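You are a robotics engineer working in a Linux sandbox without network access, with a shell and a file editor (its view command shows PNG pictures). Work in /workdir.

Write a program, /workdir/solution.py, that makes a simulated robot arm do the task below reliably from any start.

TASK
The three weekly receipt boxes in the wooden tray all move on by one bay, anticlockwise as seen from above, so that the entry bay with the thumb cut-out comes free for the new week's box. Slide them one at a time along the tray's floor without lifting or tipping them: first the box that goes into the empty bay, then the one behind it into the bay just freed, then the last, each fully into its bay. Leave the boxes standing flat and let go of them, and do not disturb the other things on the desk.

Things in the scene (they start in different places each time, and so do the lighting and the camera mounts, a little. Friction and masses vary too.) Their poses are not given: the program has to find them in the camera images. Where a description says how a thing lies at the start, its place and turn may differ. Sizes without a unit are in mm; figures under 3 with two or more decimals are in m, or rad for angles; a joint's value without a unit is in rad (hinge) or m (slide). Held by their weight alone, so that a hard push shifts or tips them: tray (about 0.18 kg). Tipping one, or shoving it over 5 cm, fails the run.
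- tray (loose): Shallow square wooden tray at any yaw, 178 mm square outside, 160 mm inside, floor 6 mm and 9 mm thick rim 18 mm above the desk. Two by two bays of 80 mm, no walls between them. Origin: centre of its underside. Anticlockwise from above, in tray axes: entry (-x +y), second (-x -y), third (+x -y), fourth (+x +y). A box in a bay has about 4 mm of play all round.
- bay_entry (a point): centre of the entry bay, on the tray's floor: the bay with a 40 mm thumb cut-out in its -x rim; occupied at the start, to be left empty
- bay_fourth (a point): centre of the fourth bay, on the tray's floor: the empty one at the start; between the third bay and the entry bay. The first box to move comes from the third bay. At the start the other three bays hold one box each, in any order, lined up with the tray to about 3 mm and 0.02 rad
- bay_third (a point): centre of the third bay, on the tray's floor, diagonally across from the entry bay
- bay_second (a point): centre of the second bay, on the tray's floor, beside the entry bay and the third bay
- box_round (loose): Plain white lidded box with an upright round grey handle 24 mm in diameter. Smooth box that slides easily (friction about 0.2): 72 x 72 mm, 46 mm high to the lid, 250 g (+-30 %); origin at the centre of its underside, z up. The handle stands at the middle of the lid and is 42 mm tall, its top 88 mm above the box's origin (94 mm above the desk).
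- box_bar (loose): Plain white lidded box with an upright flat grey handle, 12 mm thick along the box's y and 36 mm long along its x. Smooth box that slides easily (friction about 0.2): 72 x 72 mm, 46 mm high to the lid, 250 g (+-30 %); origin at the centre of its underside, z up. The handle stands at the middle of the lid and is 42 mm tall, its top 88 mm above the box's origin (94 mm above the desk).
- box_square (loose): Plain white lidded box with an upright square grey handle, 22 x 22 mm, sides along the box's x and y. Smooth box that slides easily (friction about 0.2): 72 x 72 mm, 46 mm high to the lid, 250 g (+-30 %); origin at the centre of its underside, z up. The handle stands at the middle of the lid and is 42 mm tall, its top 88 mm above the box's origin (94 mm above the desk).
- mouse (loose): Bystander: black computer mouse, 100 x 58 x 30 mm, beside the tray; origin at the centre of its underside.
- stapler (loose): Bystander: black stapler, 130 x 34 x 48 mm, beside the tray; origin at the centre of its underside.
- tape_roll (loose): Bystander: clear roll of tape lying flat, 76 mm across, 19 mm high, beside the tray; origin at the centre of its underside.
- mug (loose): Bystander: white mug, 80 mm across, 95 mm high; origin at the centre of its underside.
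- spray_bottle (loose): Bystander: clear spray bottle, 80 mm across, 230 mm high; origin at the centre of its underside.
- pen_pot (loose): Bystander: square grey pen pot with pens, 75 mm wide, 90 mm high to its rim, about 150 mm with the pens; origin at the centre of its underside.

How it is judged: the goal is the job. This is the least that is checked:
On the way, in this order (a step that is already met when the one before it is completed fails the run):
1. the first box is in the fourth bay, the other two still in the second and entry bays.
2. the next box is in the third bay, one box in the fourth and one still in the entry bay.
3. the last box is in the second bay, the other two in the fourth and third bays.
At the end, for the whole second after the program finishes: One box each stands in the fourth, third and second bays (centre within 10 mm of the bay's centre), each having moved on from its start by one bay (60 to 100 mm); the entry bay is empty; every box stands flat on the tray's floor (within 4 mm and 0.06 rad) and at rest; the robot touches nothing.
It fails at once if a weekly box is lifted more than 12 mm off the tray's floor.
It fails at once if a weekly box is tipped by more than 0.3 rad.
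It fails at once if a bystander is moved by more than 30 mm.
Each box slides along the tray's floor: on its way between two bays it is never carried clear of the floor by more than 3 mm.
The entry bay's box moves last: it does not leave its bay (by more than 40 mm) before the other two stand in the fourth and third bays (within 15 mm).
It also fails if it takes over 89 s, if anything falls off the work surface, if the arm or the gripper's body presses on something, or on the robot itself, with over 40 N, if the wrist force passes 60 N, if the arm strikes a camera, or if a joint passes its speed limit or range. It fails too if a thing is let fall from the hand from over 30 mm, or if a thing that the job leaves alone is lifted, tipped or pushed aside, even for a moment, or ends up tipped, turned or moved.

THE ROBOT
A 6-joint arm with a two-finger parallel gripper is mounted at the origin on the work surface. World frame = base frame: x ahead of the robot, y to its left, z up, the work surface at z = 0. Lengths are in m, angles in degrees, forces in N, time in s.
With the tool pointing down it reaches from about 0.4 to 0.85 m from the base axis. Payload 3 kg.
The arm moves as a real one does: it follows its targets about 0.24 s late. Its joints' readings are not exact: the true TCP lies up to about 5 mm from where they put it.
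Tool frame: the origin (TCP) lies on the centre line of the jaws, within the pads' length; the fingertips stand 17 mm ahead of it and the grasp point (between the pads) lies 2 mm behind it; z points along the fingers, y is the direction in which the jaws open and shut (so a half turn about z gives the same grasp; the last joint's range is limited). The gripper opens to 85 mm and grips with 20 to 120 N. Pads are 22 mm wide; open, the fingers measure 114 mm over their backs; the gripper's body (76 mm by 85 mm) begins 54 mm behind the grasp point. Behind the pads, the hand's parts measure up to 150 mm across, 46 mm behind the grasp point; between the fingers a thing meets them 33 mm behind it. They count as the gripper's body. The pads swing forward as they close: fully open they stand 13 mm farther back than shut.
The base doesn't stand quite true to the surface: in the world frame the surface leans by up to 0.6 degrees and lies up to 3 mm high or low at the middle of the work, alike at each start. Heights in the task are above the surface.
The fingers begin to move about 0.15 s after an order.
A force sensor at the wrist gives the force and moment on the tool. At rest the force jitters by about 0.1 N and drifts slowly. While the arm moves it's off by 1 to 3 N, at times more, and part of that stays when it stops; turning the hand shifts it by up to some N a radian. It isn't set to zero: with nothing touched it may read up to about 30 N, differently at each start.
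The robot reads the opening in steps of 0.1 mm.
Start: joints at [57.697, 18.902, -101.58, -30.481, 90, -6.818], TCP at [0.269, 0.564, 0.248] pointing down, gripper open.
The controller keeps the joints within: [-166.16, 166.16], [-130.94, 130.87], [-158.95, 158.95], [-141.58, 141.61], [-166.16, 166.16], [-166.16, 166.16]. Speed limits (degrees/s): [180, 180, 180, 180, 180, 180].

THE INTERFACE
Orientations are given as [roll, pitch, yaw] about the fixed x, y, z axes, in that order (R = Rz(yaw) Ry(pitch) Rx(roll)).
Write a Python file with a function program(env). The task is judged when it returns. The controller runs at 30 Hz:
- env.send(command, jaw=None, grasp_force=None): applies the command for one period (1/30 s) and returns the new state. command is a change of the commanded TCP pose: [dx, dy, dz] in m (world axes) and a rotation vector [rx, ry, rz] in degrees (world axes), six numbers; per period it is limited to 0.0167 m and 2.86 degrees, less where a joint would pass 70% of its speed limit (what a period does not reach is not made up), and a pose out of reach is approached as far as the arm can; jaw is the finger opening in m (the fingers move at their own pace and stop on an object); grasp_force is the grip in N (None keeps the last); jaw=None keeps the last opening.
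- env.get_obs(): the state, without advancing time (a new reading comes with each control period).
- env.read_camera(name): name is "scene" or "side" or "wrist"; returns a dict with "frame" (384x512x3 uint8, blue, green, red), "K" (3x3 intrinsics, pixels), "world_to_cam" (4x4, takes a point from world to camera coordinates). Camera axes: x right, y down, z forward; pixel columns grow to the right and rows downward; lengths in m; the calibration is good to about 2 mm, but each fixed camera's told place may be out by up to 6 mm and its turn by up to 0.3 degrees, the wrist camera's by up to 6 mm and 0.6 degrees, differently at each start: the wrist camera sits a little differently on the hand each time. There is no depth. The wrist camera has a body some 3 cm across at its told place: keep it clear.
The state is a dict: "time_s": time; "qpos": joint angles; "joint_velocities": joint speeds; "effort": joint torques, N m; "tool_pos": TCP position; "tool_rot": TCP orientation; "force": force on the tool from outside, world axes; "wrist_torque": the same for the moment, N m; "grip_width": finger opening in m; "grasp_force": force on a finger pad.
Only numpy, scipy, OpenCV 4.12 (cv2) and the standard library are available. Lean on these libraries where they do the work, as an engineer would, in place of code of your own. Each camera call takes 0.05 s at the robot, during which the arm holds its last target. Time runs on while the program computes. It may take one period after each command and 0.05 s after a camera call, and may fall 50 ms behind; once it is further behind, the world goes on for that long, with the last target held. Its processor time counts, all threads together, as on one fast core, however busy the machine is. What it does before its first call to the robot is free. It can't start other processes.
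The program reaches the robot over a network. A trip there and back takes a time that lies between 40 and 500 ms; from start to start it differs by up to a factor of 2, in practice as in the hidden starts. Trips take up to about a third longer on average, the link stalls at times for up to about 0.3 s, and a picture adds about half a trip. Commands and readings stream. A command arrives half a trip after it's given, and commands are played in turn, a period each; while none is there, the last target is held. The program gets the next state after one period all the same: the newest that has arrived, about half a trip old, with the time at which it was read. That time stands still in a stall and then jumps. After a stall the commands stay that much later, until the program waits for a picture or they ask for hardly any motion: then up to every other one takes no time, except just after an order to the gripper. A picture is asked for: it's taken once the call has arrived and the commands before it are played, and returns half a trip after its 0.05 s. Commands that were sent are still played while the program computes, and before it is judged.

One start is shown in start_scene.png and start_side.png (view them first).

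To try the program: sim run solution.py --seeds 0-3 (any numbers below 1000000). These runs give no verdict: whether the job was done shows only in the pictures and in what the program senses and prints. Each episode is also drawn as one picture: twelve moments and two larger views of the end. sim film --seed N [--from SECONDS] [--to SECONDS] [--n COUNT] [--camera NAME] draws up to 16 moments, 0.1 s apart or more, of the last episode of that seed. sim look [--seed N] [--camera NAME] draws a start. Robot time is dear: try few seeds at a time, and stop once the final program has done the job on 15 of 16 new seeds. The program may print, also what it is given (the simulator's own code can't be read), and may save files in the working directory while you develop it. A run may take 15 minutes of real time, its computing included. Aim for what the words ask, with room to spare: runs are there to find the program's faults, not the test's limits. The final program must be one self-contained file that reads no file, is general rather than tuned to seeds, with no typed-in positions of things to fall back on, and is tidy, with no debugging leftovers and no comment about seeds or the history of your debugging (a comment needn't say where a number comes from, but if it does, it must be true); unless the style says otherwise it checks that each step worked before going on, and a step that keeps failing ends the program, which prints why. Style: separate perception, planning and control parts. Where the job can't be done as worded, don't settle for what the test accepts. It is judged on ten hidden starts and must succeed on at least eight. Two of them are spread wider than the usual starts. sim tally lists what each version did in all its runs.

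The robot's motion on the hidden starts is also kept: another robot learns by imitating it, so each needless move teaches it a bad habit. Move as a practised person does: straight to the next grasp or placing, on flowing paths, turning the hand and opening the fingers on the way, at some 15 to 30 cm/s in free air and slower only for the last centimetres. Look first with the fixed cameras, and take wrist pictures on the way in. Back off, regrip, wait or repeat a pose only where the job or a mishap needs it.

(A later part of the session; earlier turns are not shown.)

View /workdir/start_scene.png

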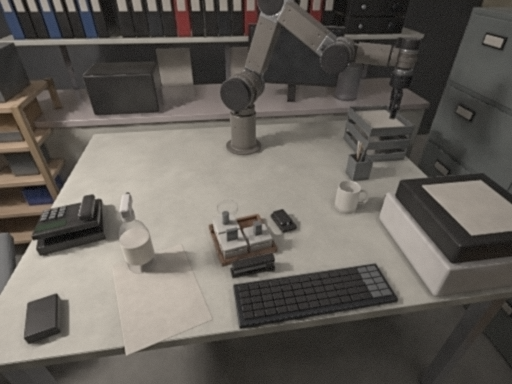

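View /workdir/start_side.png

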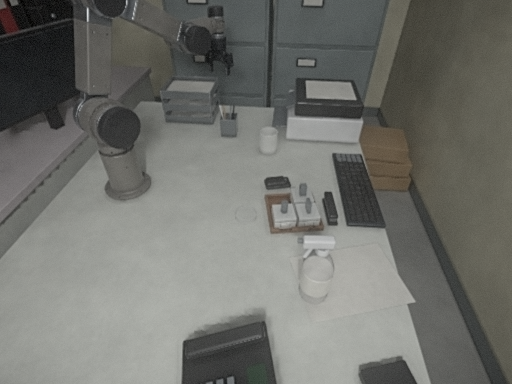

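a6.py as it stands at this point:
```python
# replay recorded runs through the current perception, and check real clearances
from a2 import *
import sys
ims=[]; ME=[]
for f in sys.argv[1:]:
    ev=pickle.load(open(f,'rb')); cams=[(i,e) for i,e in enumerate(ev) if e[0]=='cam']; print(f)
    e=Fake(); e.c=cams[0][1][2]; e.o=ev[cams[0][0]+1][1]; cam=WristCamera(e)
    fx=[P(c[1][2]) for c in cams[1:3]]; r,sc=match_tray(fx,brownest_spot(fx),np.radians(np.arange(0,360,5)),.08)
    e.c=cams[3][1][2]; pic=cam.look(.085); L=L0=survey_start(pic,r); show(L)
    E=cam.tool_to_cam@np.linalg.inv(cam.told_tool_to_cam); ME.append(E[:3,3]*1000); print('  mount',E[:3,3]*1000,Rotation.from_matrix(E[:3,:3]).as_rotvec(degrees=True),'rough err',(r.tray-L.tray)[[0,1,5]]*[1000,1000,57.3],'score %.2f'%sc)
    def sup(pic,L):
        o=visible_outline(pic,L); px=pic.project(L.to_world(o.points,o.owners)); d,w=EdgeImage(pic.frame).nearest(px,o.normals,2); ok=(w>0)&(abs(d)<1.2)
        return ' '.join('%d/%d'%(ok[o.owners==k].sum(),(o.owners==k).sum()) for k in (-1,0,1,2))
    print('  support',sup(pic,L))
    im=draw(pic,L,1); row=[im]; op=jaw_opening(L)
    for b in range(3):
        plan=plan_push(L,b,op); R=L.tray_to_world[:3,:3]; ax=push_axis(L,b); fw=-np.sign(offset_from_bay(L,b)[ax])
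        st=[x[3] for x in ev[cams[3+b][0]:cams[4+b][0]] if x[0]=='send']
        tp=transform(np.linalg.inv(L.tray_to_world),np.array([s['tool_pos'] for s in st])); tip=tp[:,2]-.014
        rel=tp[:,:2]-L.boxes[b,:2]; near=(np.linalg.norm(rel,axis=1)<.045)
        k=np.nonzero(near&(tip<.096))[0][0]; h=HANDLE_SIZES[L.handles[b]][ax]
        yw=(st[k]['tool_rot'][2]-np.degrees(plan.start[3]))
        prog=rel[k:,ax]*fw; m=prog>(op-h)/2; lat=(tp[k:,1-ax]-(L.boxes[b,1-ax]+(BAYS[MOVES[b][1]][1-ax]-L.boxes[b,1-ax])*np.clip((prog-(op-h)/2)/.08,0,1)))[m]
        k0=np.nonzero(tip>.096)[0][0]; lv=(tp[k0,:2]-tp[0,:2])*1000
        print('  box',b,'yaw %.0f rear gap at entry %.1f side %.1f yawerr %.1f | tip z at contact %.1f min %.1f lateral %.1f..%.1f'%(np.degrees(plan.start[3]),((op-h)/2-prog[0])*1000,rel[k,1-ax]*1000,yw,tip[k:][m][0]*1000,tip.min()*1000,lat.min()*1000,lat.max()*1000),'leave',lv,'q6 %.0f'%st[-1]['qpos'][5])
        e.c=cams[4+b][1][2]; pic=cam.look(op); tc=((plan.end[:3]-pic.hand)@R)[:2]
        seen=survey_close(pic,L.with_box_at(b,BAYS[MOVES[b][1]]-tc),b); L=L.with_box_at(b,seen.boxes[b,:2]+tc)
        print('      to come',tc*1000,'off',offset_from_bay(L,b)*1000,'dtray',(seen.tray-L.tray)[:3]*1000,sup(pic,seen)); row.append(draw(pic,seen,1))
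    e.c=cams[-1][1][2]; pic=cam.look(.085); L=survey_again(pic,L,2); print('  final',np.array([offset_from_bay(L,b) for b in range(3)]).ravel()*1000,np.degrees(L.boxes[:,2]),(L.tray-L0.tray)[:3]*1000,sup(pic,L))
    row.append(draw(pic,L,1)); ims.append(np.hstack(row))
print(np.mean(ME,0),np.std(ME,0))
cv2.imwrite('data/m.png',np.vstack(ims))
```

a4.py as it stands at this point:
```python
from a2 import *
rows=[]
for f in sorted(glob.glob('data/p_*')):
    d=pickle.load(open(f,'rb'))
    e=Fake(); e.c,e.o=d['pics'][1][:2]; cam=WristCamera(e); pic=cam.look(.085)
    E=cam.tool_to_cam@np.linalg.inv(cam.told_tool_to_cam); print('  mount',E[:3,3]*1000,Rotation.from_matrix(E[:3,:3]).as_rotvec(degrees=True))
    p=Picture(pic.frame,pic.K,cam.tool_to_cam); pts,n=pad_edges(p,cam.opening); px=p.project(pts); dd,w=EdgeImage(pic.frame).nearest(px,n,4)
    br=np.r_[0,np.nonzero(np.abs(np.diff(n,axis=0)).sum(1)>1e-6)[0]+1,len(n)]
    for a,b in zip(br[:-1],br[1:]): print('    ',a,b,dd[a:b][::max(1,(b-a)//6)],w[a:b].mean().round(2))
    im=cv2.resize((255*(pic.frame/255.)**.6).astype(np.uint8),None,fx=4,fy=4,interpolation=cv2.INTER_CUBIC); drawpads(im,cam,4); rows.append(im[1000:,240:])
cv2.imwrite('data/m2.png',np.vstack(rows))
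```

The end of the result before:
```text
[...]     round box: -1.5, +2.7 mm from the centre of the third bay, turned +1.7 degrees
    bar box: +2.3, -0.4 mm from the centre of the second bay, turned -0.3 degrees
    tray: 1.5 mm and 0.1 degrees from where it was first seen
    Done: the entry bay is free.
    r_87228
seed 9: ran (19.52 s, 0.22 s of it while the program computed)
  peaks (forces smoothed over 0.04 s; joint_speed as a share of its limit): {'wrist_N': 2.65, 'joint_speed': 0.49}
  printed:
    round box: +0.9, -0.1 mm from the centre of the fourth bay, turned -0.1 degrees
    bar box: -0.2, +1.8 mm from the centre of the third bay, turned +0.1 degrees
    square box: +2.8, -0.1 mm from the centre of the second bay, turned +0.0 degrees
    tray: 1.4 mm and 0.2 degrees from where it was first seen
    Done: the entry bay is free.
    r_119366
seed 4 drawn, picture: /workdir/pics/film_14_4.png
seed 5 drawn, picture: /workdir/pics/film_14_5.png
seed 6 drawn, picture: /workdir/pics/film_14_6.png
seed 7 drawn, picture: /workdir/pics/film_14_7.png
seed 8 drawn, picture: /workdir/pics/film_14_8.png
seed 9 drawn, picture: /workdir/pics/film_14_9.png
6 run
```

```bash
cd /workdir; sed -i 's/cams=\[(i,e) for i,e in enumerate(ev) if e\[0\]==.cam.\]; print(f)/cams=[(i,e) for i,e in enumerate(ev) if e[0]=="cam"]; print(f)\n    if "119522" in f: del cams[6]/' a6.py; python a6.py data/r_{119522,99867,121379,106142,87228,119366}.pkl; python -c "
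import cv2; m=cv2.imread('data/m.png'); cv2.imwrite('data/m.png',m[:384*3]); cv2.imwrite('data/m2.png',m[384*3:])"
```

View /workdir/data/m.png

View /workdir/data/m2.png

```text
data/r_119522.pkl
  tray [ 640.51 -103.53   -2.32] [  0.51   0.12 211.01] boxes [ 40.29 -40.    -0.31 -39.03 -39.65  -0.18 -40.6   41.41  -0.01] ('round', 'square', 'bar')
  mount [ 0.32 -2.32  2.58] [-0.02 -0.14 -0.31] rough err [-5.45 15.07  3.99] score 0.89
  support 147/165 110/133 162/170 147/163
  box 0 yaw 31 rear gap at entry 11.6 side -3.4 yawerr 0.5 | tip z at contact 67.7 min 66.3 lateral -0.4..0.0 leave [0. 0.] q6 -52
      to come [0.14 2.44] off [-0.74  0.75] dtray [ 0.09  1.45 -0.11] 41/47 92/104 58/72 41/54
  box 1 yaw 121 rear gap at entry 12.2 side 1.6 yawerr -1.1 | tip z at contact 62.9 min 62.9 lateral -4.2..-0.3 leave [ 1.06 -4.23] q6 -136
      to come [1.96 0.11] off [2.29 4.41] dtray [1.59 1.41 0.33] 72/75 8/8 129/143 0/0
  box 2 yaw 31 rear gap at entry 15.0 side -5.4 yawerr 1.6 | tip z at contact 62.4 min 62.1 lateral -2.0..1.7 leave [-5.92  4.15] q6 -42
      to come [ 2.1  -9.04] off [-1.17 -5.88] dtray [0.9  1.05 0.54] 61/61 0/0 7/13 92/133
  final [-1.61  1.15  1.46  4.33 -3.78  1.43] [0.01 0.19 0.17] [-0.45  0.06 -0.07] 143/158 102/125 131/133 144/161
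data/r_99867.pkl
  tray [511.84 -43.75  -3.08] [  0.1   -0.33 283.36] boxes [ 38.88 -41.06  -0.59 -41.04 -39.33  -0.67 -40.05  40.86   0.62] ('bar', 'round', 'square')
  mount [ 1.4  -4.5  -0.12] [0.   0.03 0.02] rough err [-7.69 13.17  1.64] score 0.92
  support 143/183 120/140 150/152 157/171
  box 0 yaw 103 rear gap at entry 9.5 side 0.7 yawerr 0.0 | tip z at contact 68.0 min 66.7 lateral 1.7..3.0 leave [0. 0.] q6 -118
      to come [-0.4   2.46] off [ 3.96 -0.71] dtray [ 0.17  0.23 -1.01] 53/53 72/138 42/47 51/71
  box 1 yaw 13 rear gap at entry 12.2 side 2.1 yawerr 0.6 | tip z at contact 66.3 min 65.8 lateral -1.2..0.3 leave [-2.76 -4.81] q6 -32
      to come [ 5.19 -0.19] off [1.29 1.47] dtray [-0.28  1.5   0.33] 27/27 30/107 90/109 50/86
  box 2 yaw 103 rear gap at entry 11.2 side 4.5 yawerr -1.7 | tip z at contact 65.1 min 63.5 lateral -3.8..-2.4 leave [-5.42 -0.93] q6 -114
      to come [ 1.14 -2.13] off [ 1.86 -1.37] dtray [0.93 1.06 0.41] 59/60 0/0 11/11 125/142
  final [ 6.15 -0.22  0.96  1.87  1.4  -0.05] [-0.33  0.38 -0.11] [-0.23  0.42  0.02] 87/160 82/157 128/131 184/190
data/r_121379.pkl
  tray [494.91  36.03  -2.87] [ -0.02  -0.37 315.3 ] boxes [ 42.03 -40.17  -0.31 -40.21 -41.72  -0.01 -41.54  41.08   0.28] ('square', 'round', 'bar')
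  mount [ 2.04  1.24 -5.43] [-0.07 -0.12 -0.23] rough err [-6.69 11.74 -0.3 ] score 0.92
  support 155/185 96/123 87/124 166/175
  box 0 yaw -45 rear gap at entry 10.4 side 4.4 yawerr 1.2 | tip z at contact 68.1 min 66.4 lateral 0.1..1.6 leave [0. 0.] q6 41
      to come [0.08 2.09] off [-2.34 -0.1 ] dtray [-1.25  1.97  0.6 ] 74/74 76/138 0/0 15/16
  box 1 yaw 45 rear gap at entry 13.9 side 4.2 yawerr -0.8 | tip z at contact 68.0 min 66.2 lateral 0.5..0.9 leave [-1.98 -4.24] q6 -56
      to come [ 3.13 -0.15] off [2.48 0.32] dtray [-2.02  1.74  0.16] 52/52 65/67 86/102 36/64
  box 2 yaw -45 rear gap at entry 13.3 side 4.8 yawerr 0.4 | tip z at contact 65.7 min 64.0 lateral -2.2..-0.1 leave [-4.59 -1.58] q6 41
      to come [ 0.09 -5.12] off [ 2.18 -0.57] dtray [-1.81  2.75 -0.3 ] 57/57 44/57 27/47 91/110
  final [-1.16  0.09  2.55  1.    1.98 -0.11] [-0.03  1.57  0.23] [-1.95  2.33 -0.33] 187/192 174/212 112/152 135/150
data/r_106142.pkl
  tray [573.98  92.28  -1.42] [  0.32  -0.27 262.34] boxes [ 39.26 -39.     0.35 -39.21 -40.4   -0.35 -41.16  39.49   0.22] ('square', 'bar', 'round')
  mount [-1.52  0.33 -2.85] [-0.07 -0.06 -0.18] rough err [-14.58  20.55   2.66] score 0.89
  support 152/157 132/138 150/172 115/129
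  box 0 yaw 82 rear gap at entry 9.9 side -2.1 yawerr 0.0 | tip z at contact 68.0 min 66.6 lateral -0.2..-0.2 leave [0. 0.] q6 -85
      to come [0.24 2.06] off [0.09 1.72] dtray [-1.4   1.22 -0.84] 54/54 92/118 36/36 52/91
  box 1 yaw -8 rear gap at entry 9.2 side 3.9 yawerr 0.8 | tip z at contact 67.4 min 63.4 lateral -1.4..-0.1 leave [ 0.68 -5.52] q6 6
      to come [2.28 0.01] off [2.72 1.19] dtray [-1.83  3.06 -0.71] 53/53 50/68 87/117 36/44
  box 2 yaw 82 rear gap at entry 13.3 side 2.0 yawerr -1.0 | tip z at contact 64.0 min 63.8 lateral -0.2..-0.0 leave [-3.36 -0.66] q6 -76
      to come [ 0.36 -4.86] off [-1.4   2.73] dtray [-2.88 -0.57 -0.51] 67/87 0/0 18/18 58/87
  final [-0.53  1.43  1.48  1.91  0.11  1.4 ] [ 0.11 -0.    2.72] [-0.36 -0.41  0.12] 139/158 136/158 137/141 143/161
data/r_87228.pkl
  tray [531.05  57.22  -2.45] [ -0.42   0.28 102.29] boxes [ 40.87 -40.4    0.18 -41.21 -40.12  -0.28 -41.42  39.21   0.22] ('square', 'round', 'bar')
  mount [-2.28  1.75 -2.25] [-0.03  0.12  0.2 ] rough err [0.31 6.35 2.71] score 0.74
  support 197/198 102/144 105/125 159/180
  box 0 yaw 102 rear gap at entry 18.0 side -5.6 yawerr -0.2 | tip z at contact 64.0 min 63.5 lateral -0.0..4.5 leave [0. 0.] q6 -100
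      to come [-1.71  2.27] off [-0.67 -0.03] dtray [-0.6   1.51  0.66] 75/75 103/119 0/0 7/8
  box 1 yaw 12 rear gap at entry 12.2 side 2.2 yawerr 1.4 | tip z at contact 69.1 min 65.3 lateral -2.4..-0.3 leave [-1.99 -7.72] q6 -12
      to come [ 1.79 -0.13] off [-1.9   2.47] dtray [-1.47  1.84  0.17] 73/76 4/11 110/136 0/0
  box 2 yaw 102 rear gap at entry 11.1 side 3.4 yawerr -0.7 | tip z at contact 67.7 min 66.4 lateral -3.4..-2.7 leave [-5.03  3.15] q6 -107
      to come [ 1.33 -2.81] off [ 2.16 -0.46] dtray [-0.48  1.16 -0.95] 57/57 38/46 70/96 91/112
  final [ 0.32 -0.13 -1.52  2.66  2.33 -0.43] [-0.15  1.74 -0.33] [-0.99  1.17  0.13] 185/185 196/212 151/177 137/143
data/r_119366.pkl
  tray [505.23 -18.51  -3.62] [-0.2   0.12 98.58] boxes [ 40.12 -39.06   0.73 -42.4  -40.18  -0.85 -42.15  41.36  -0.18] ('round', 'bar', 'square')
  mount [ 2.23  0.74 -2.99] [ 0.08  0.07 -0.04] rough err [-6.17 10.37  1.42] score 0.69
  support 185/198 129/148 119/123 173/180
  box 0 yaw 99 rear gap at entry 18.2 side -5.9 yawerr -0.2 | tip z at contact 65.2 min 63.6 lateral 0.1..3.9 leave [0. 0.] q6 -106
      to come [-1.09  1.71] off [0.45 0.05] dtray [-0.12  0.34  0.63] 89/99 80/109 0/0 17/19
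  box 1 yaw 9 rear gap at entry 11.7 side 2.6 yawerr 1.5 | tip z at contact 68.7 min 63.6 lateral -1.6..0.7 leave [-2.33 -7.03] q6 -15
      to come [1.68 0.03] off [-0.52  1.58] dtray [-0.3   0.6   0.71] 85/87 14/14 106/149 0/0
  box 2 yaw 99 rear gap at entry 10.6 side 3.5 yawerr -0.8 | tip z at contact 68.3 min 66.5 lateral -2.3..-2.1 leave [-4.86  3.34] q6 -112
      to come [ 0.89 -3.12] off [ 2.78 -0.19] dtray [-0.13  0.14  0.68] 36/58 31/40 48/79 91/109
  final [ 0.87 -0.14 -0.24  1.78  2.79 -0.07] [-0.08  0.13  0.03] [-0.85  1.13  1.15] 162/182 160/200 165/189 135/143
[ 0.37 -0.46 -1.84] [1.73 2.22 2.51]
```

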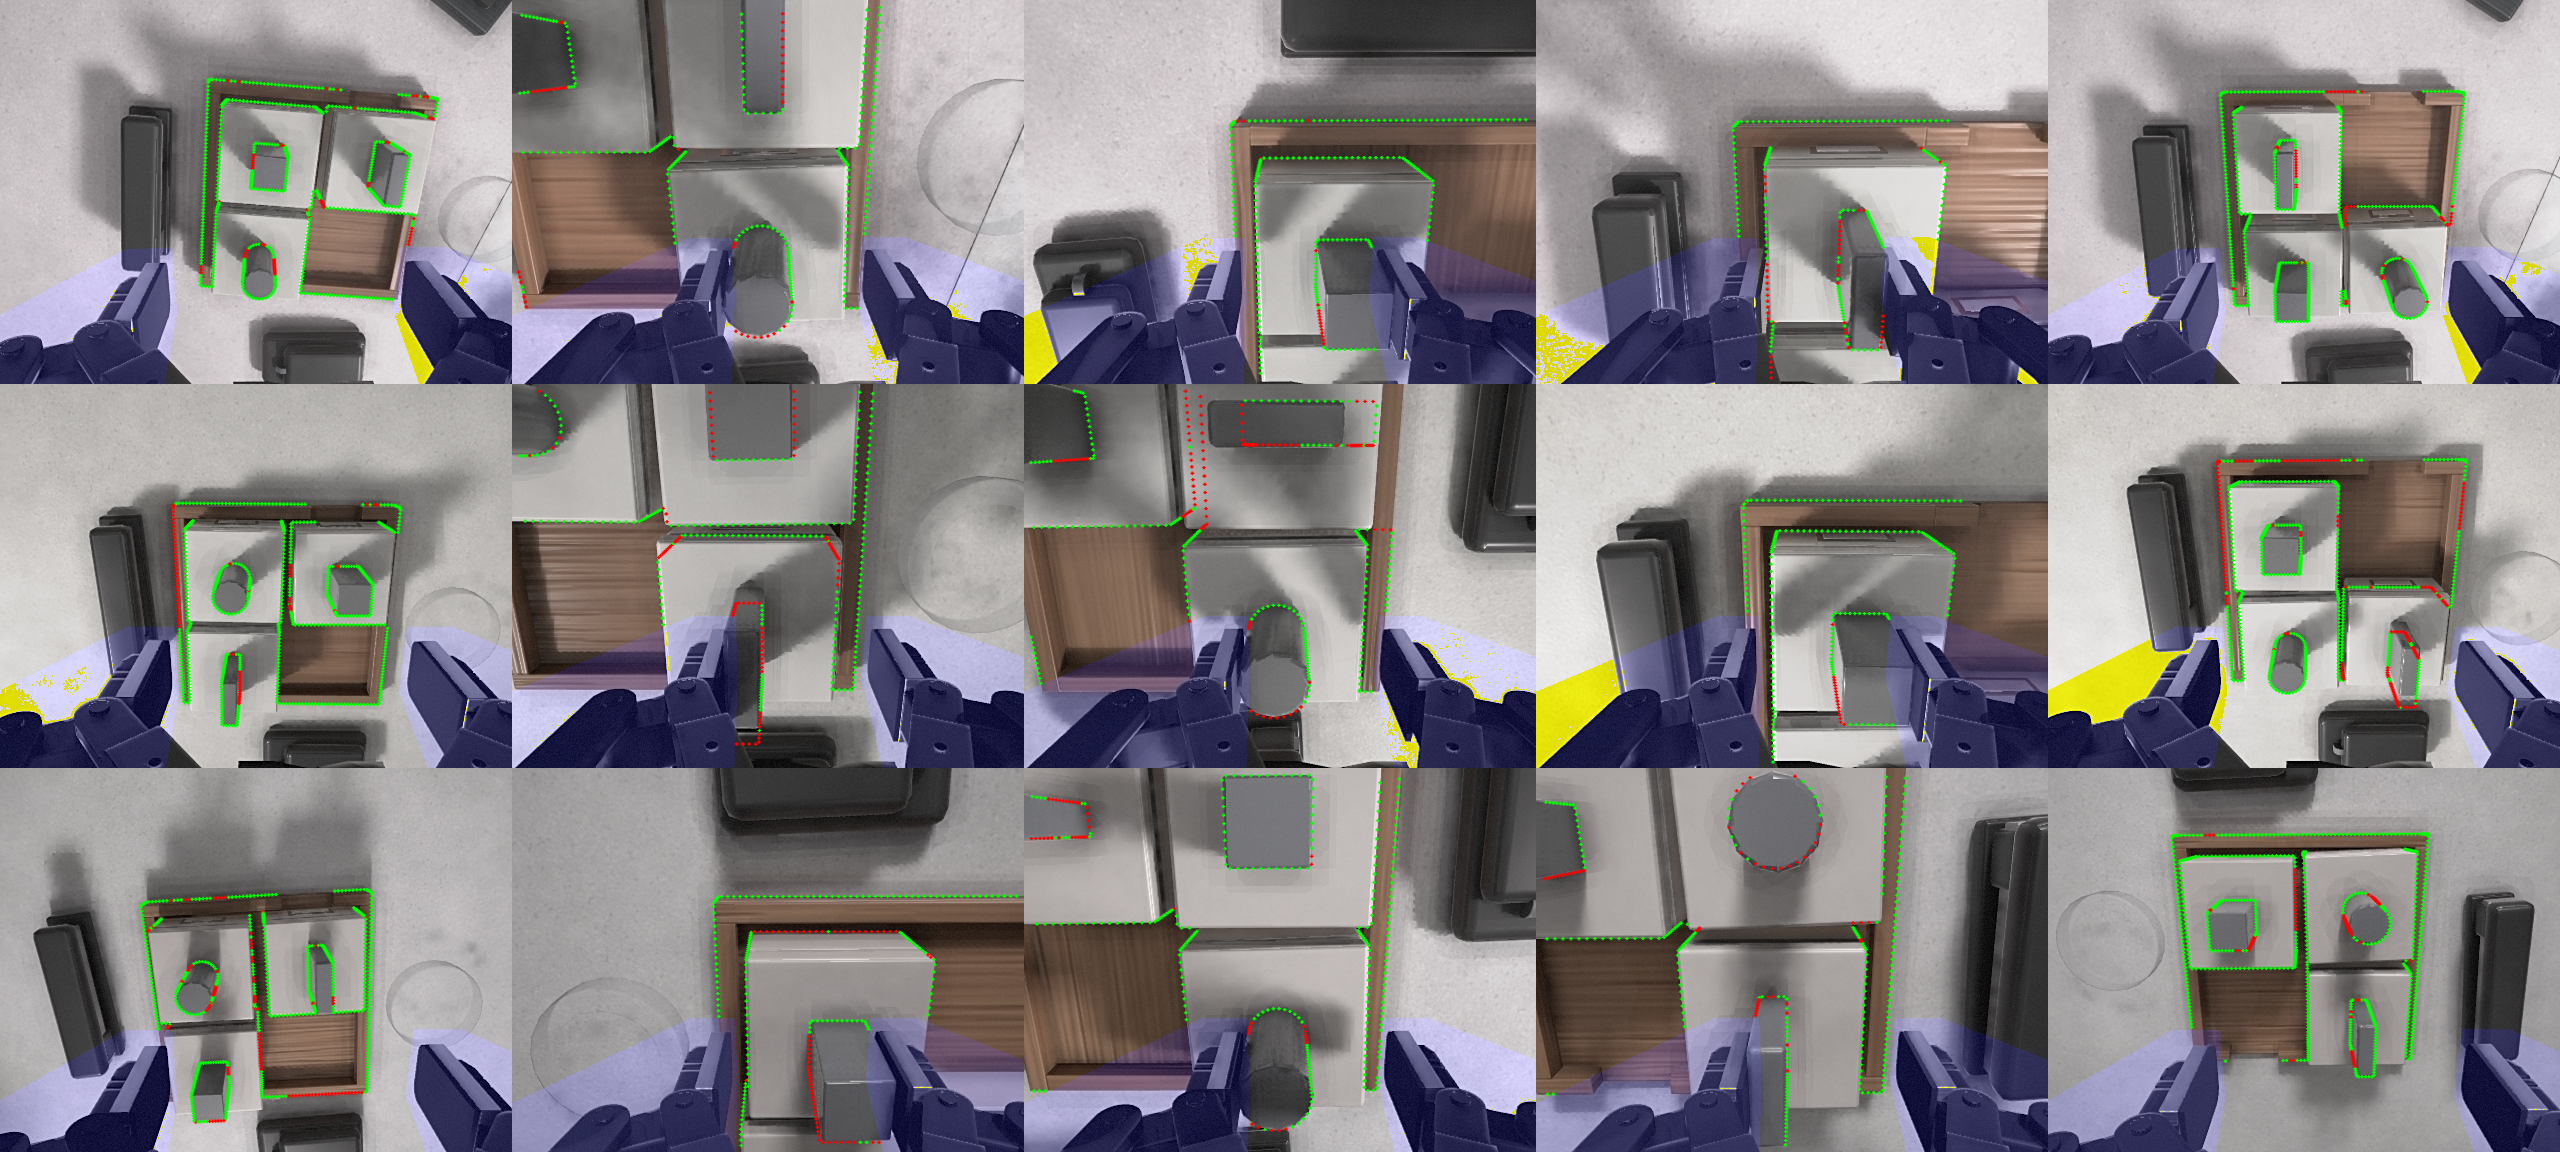

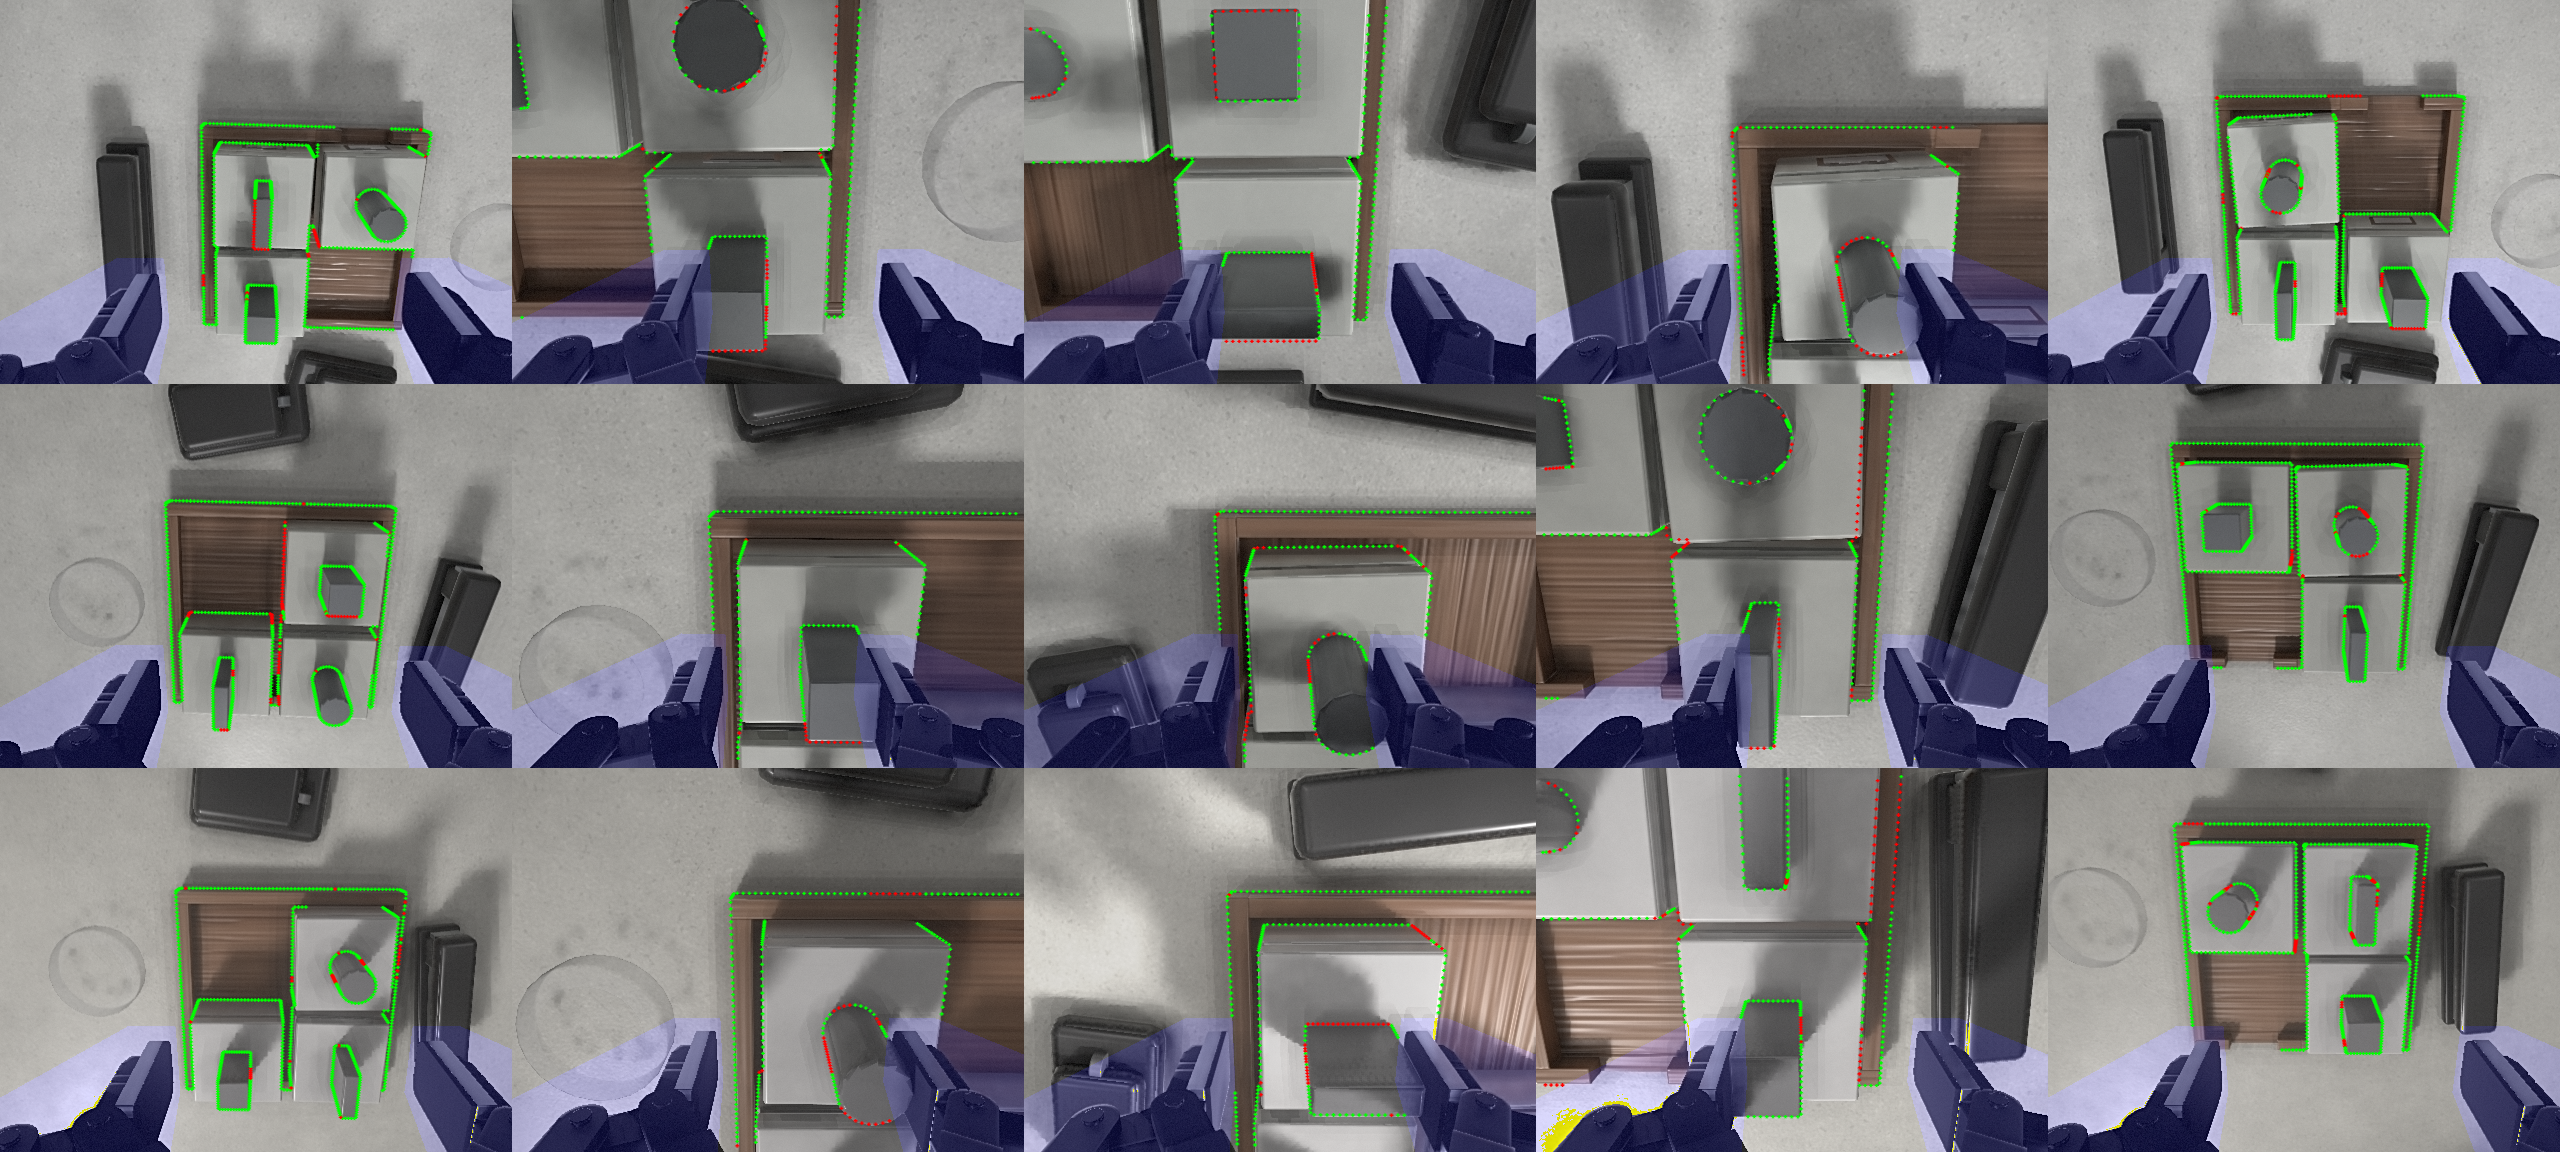

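```bash
cd /workdir; cat > a7.py <<'E'
import pickle,glob,numpy as np
from scipy.optimize import least_squares
from scipy.signal import lfilter
np.set_printoptions(precision=3,suppress=True,linewidth=170)
fs=sorted(glob.glob('data/r_*.pkl')); EV=[pickle.load(open(f,'rb')) for f in fs]
S=[e[3] for ev in EV for e in ev if e[0]=='send'][::5]
Q=np.radians([s['qpos'] for s in S]); X=np.array([s['tool_pos'] for s in S])
def fk(q,p):
    a=q[:,1]; b=q[:,1]-q[:,2]; c=b+q[:,3]
    r=p[0]*np.sin(a)+p[1]*np.sin(b)+p[2]*np.sin(c)+p[3]*np.cos(c); z=p[4]+p[0]*np.cos(a)+p[1]*np.cos(b)+p[2]*np.cos(c)-p[3]*np.sin(c)
    return np.c_[r*np.cos(q[:,0])-p[5]*np.sin(q[:,0]),r*np.sin(q[:,0])+p[5]*np.cos(q[:,0]),z]
R=least_squares(lambda p:(fk(Q,p)-X).ravel(),[.4,.4,.1,.25,.2,.07]); p=R.x; print(p,R.fun.std())
def ik(X):
    r=np.sqrt(X[:,0]**2+X[:,1]**2-p[5]**2); q1=np.arctan2(X[:,1],X[:,0])-np.arctan2(p[5],r)
    r=r-p[2]; z=X[:,2]-p[4]+p[3]; d=np.arccos((r*r+z*z-p[0]**2-p[1]**2)/(2*p[0]*p[1]))
    a=np.arctan2(r,z)-np.arctan2(p[1]*np.sin(d),p[0]+p[1]*np.cos(d))
    return np.c_[q1,a,-d,np.pi/2-a-d]
import cv2
plots=[]
for f,ev in zip(fs,EV):
    pos=ev[0][1]['tool_pos']+[0,0,.0006]; segs=[[]]
    for e in ev:
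        if e[0]=='send': pos=pos+e[1][:3]; segs[-1].append((pos,e[3]))
        elif e[0]=='cam' and segs[-1]: segs.append([])
    print(f)
    for sg in segs[1:4]:
        C=np.array([s[0] for s in sg]); qc=ik(C); t=np.array([s[1]['time_s'] for s in sg]); q=np.radians([s[1]['qpos'][:4] for s in sg]); tc=np.arange(len(sg))/30; t=t-t[0]
        out=[]
        for j in range(4):
            def res(x):
                a=np.exp(-1/30/x[1]); y=lfilter([1-a],[1,-a],qc[:,j]-qc[0,j])+qc[0,j]
                yy=np.interp(t-x[0],tc,y); v=np.interp(t-x[0],tc,np.gradient(y)*30)
                return (yy-x[2]*1e-3*np.tanh(v/.01)+x[3]*1e-3-q[:,j])*1e3
            r=least_squares(res,[.4,.1,0,0],bounds=([0,.01,-20,-5],[2,1,20,5])); out.append([r.x[0]+r.x[1],r.x[1],r.x[2],r.fun.std()])
        o=np.array(out); print('  lag-lag1',o[:,0]-o[0,0],'tau',o[:,1],'fric mrad',o[:,2],'rms',o[:,3])
E
python a7.py
```

```text
[0.362 0.315 0.232 0.21  0.276 0.074] 3.154207600790059e-06
data/r_106142.pkl
  lag-lag1 [ 0.    -0.004  0.013 -0.004] tau [0.146 0.148 0.161 0.151] fric mrad [-2.793 -1.415  1.106  3.737] rms [0.585 1.213 1.904 1.411]
  lag-lag1 [ 0.    -0.037 -0.009 -0.01 ] tau [0.159 0.145 0.174 0.152] fric mrad [ 1.942  4.634  1.27  -1.317] rms [2.514 3.028 1.215 4.712]
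  lag-lag1 [ 0.    -0.146 -0.009 -0.122] tau [0.177 0.131 0.159 0.24 ] fric mrad [ 0.823 18.543 -0.259 13.698] rms [ 0.602 11.295  1.689  9.766]
data/r_119366.pkl
  lag-lag1 [ 0.    -0.325 -0.334 -0.319] tau [0.53  0.147 0.15  0.149] fric mrad [ 0.835  3.896  4.228 -7.221] rms [1.466 1.592 2.401 0.412]
  lag-lag1 [0.    0.003 0.021 0.016] tau [0.106 0.147 0.169 0.159] fric mrad [1.053 5.014 1.202 0.472] rms [1.476 2.6   1.862 1.564]
  lag-lag1 [ 0.    -0.006 -0.029 -0.018] tau [0.188 0.15  0.145 0.156] fric mrad [ 2.528 -1.464  1.725  2.631] rms [2.099 2.279 2.106 1.632]
data/r_119522.pkl
  lag-lag1 [ 0.     0.004 -0.016 -0.016] tau [0.157 0.179 0.158 0.163] fric mrad [-1.858 -0.063  2.837  3.334] rms [0.8   2.47  1.975 2.144]
  lag-lag1 [ 0.    -0.     0.021  0.003] tau [0.144 0.123 0.187 0.142] fric mrad [3.215 3.125 1.977 0.241] rms [1.281 2.184 2.552 1.962]
  lag-lag1 [ 0.    -0.165 -0.179 -0.166] tau [0.062 0.166 0.134 0.173] fric mrad [-1.673 -3.715  7.66   1.327] rms [0.107 0.271 0.656 0.416]
data/r_121379.pkl
  lag-lag1 [ 0.    -0.001  0.008 -0.004] tau [0.074 0.146 0.16  0.144] fric mrad [-0.764 -2.648  3.032  1.469] rms [1.587 0.75  2.509 1.59 ]
  lag-lag1 [ 0.     0.019 -0.027  0.035] tau [0.18  0.157 0.217 0.17 ] fric mrad [ 5.409 -2.836  9.003 -1.286] rms [1.921 6.148 4.377 8.467]
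  lag-lag1 [0.    0.001 0.082 0.05 ] tau [0.204 0.176 0.162 0.211] fric mrad [ 6.489  8.404  0.435 -0.443] rms [ 5.758 11.14   2.395 12.345]
data/r_128576.pkl
  lag-lag1 [ 0.    -0.042 -0.05  -0.043] tau [0.187 0.161 0.16  0.174] fric mrad [1.45  2.605 9.1   7.099] rms [2.315 2.429 1.597 1.448]
  lag-lag1 [ 0.    -0.053 -0.035 -0.056] tau [0.256 0.171 0.188 0.164] fric mrad [3.983 7.923 5.697 5.077] rms [1.635 5.615 3.296 3.236]
  lag-lag1 [ 0.    -0.015  0.    -0.012] tau [0.145 0.134 0.193 0.15 ] fric mrad [3.086 1.558 0.864 1.358] rms [2.025 3.657 1.781 1.749]
data/r_87228.pkl
  lag-lag1 [ 0.    -0.293 -0.268 -0.296] tau [0.462 0.151 0.155 0.161] fric mrad [1.839 5.83  2.547 8.056] rms [1.285 2.084 2.28  2.564]
  lag-lag1 [ 0.    -0.025  0.019 -0.02 ] tau [0.134 0.151 0.2   0.158] fric mrad [0.745 5.538 1.151 3.013] rms [1.611 4.706 1.806 4.181]
  lag-lag1 [ 0.    -0.003  0.    -0.014] tau [0.191 0.153 0.158 0.157] fric mrad [ 3.99  -0.692  0.092  4.391] rms [2.017 2.135 2.159 2.299]
data/r_91667.pkl
  lag-lag1 [ 0.    -0.003  0.005 -0.007] tau [0.152 0.149 0.153 0.146] fric mrad [-2.993 -2.556 -0.253  1.996] rms [0.555 0.974 2.122 1.867]
  lag-lag1 [ 0.    -0.033  0.004 -0.017] tau [0.171 0.149 0.164 0.163] fric mrad [3.16  3.668 1.334 0.249] rms [2.5   2.704 1.397 2.842]
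  lag-lag1 [0.    0.025 0.052 0.031] tau [0.247 0.156 0.168 0.159] fric mrad [12.467  6.327  0.375  2.897] rms [2.073 3.351 1.823 2.904]
data/r_99867.pkl
  lag-lag1 [0.    0.003 0.022 0.002] tau [0.14  0.147 0.148 0.147] fric mrad [ 2.56  -4.181  0.415  3.513] rms [1.651 0.849 2.423 1.485]
  lag-lag1 [ 0.    -0.08  -0.086 -0.093] tau [0.096 0.157 0.165 0.152] fric mrad [-0.964  1.391  6.514  6.87 ] rms [2.028 1.143 2.762 4.288]
  lag-lag1 [ 0.    -0.026 -0.03  -0.03 ] tau [0.193 0.158 0.146 0.148] fric mrad [3.65  3.766 1.533 1.253] rms [2.031 2.031 1.399 3.401]
```

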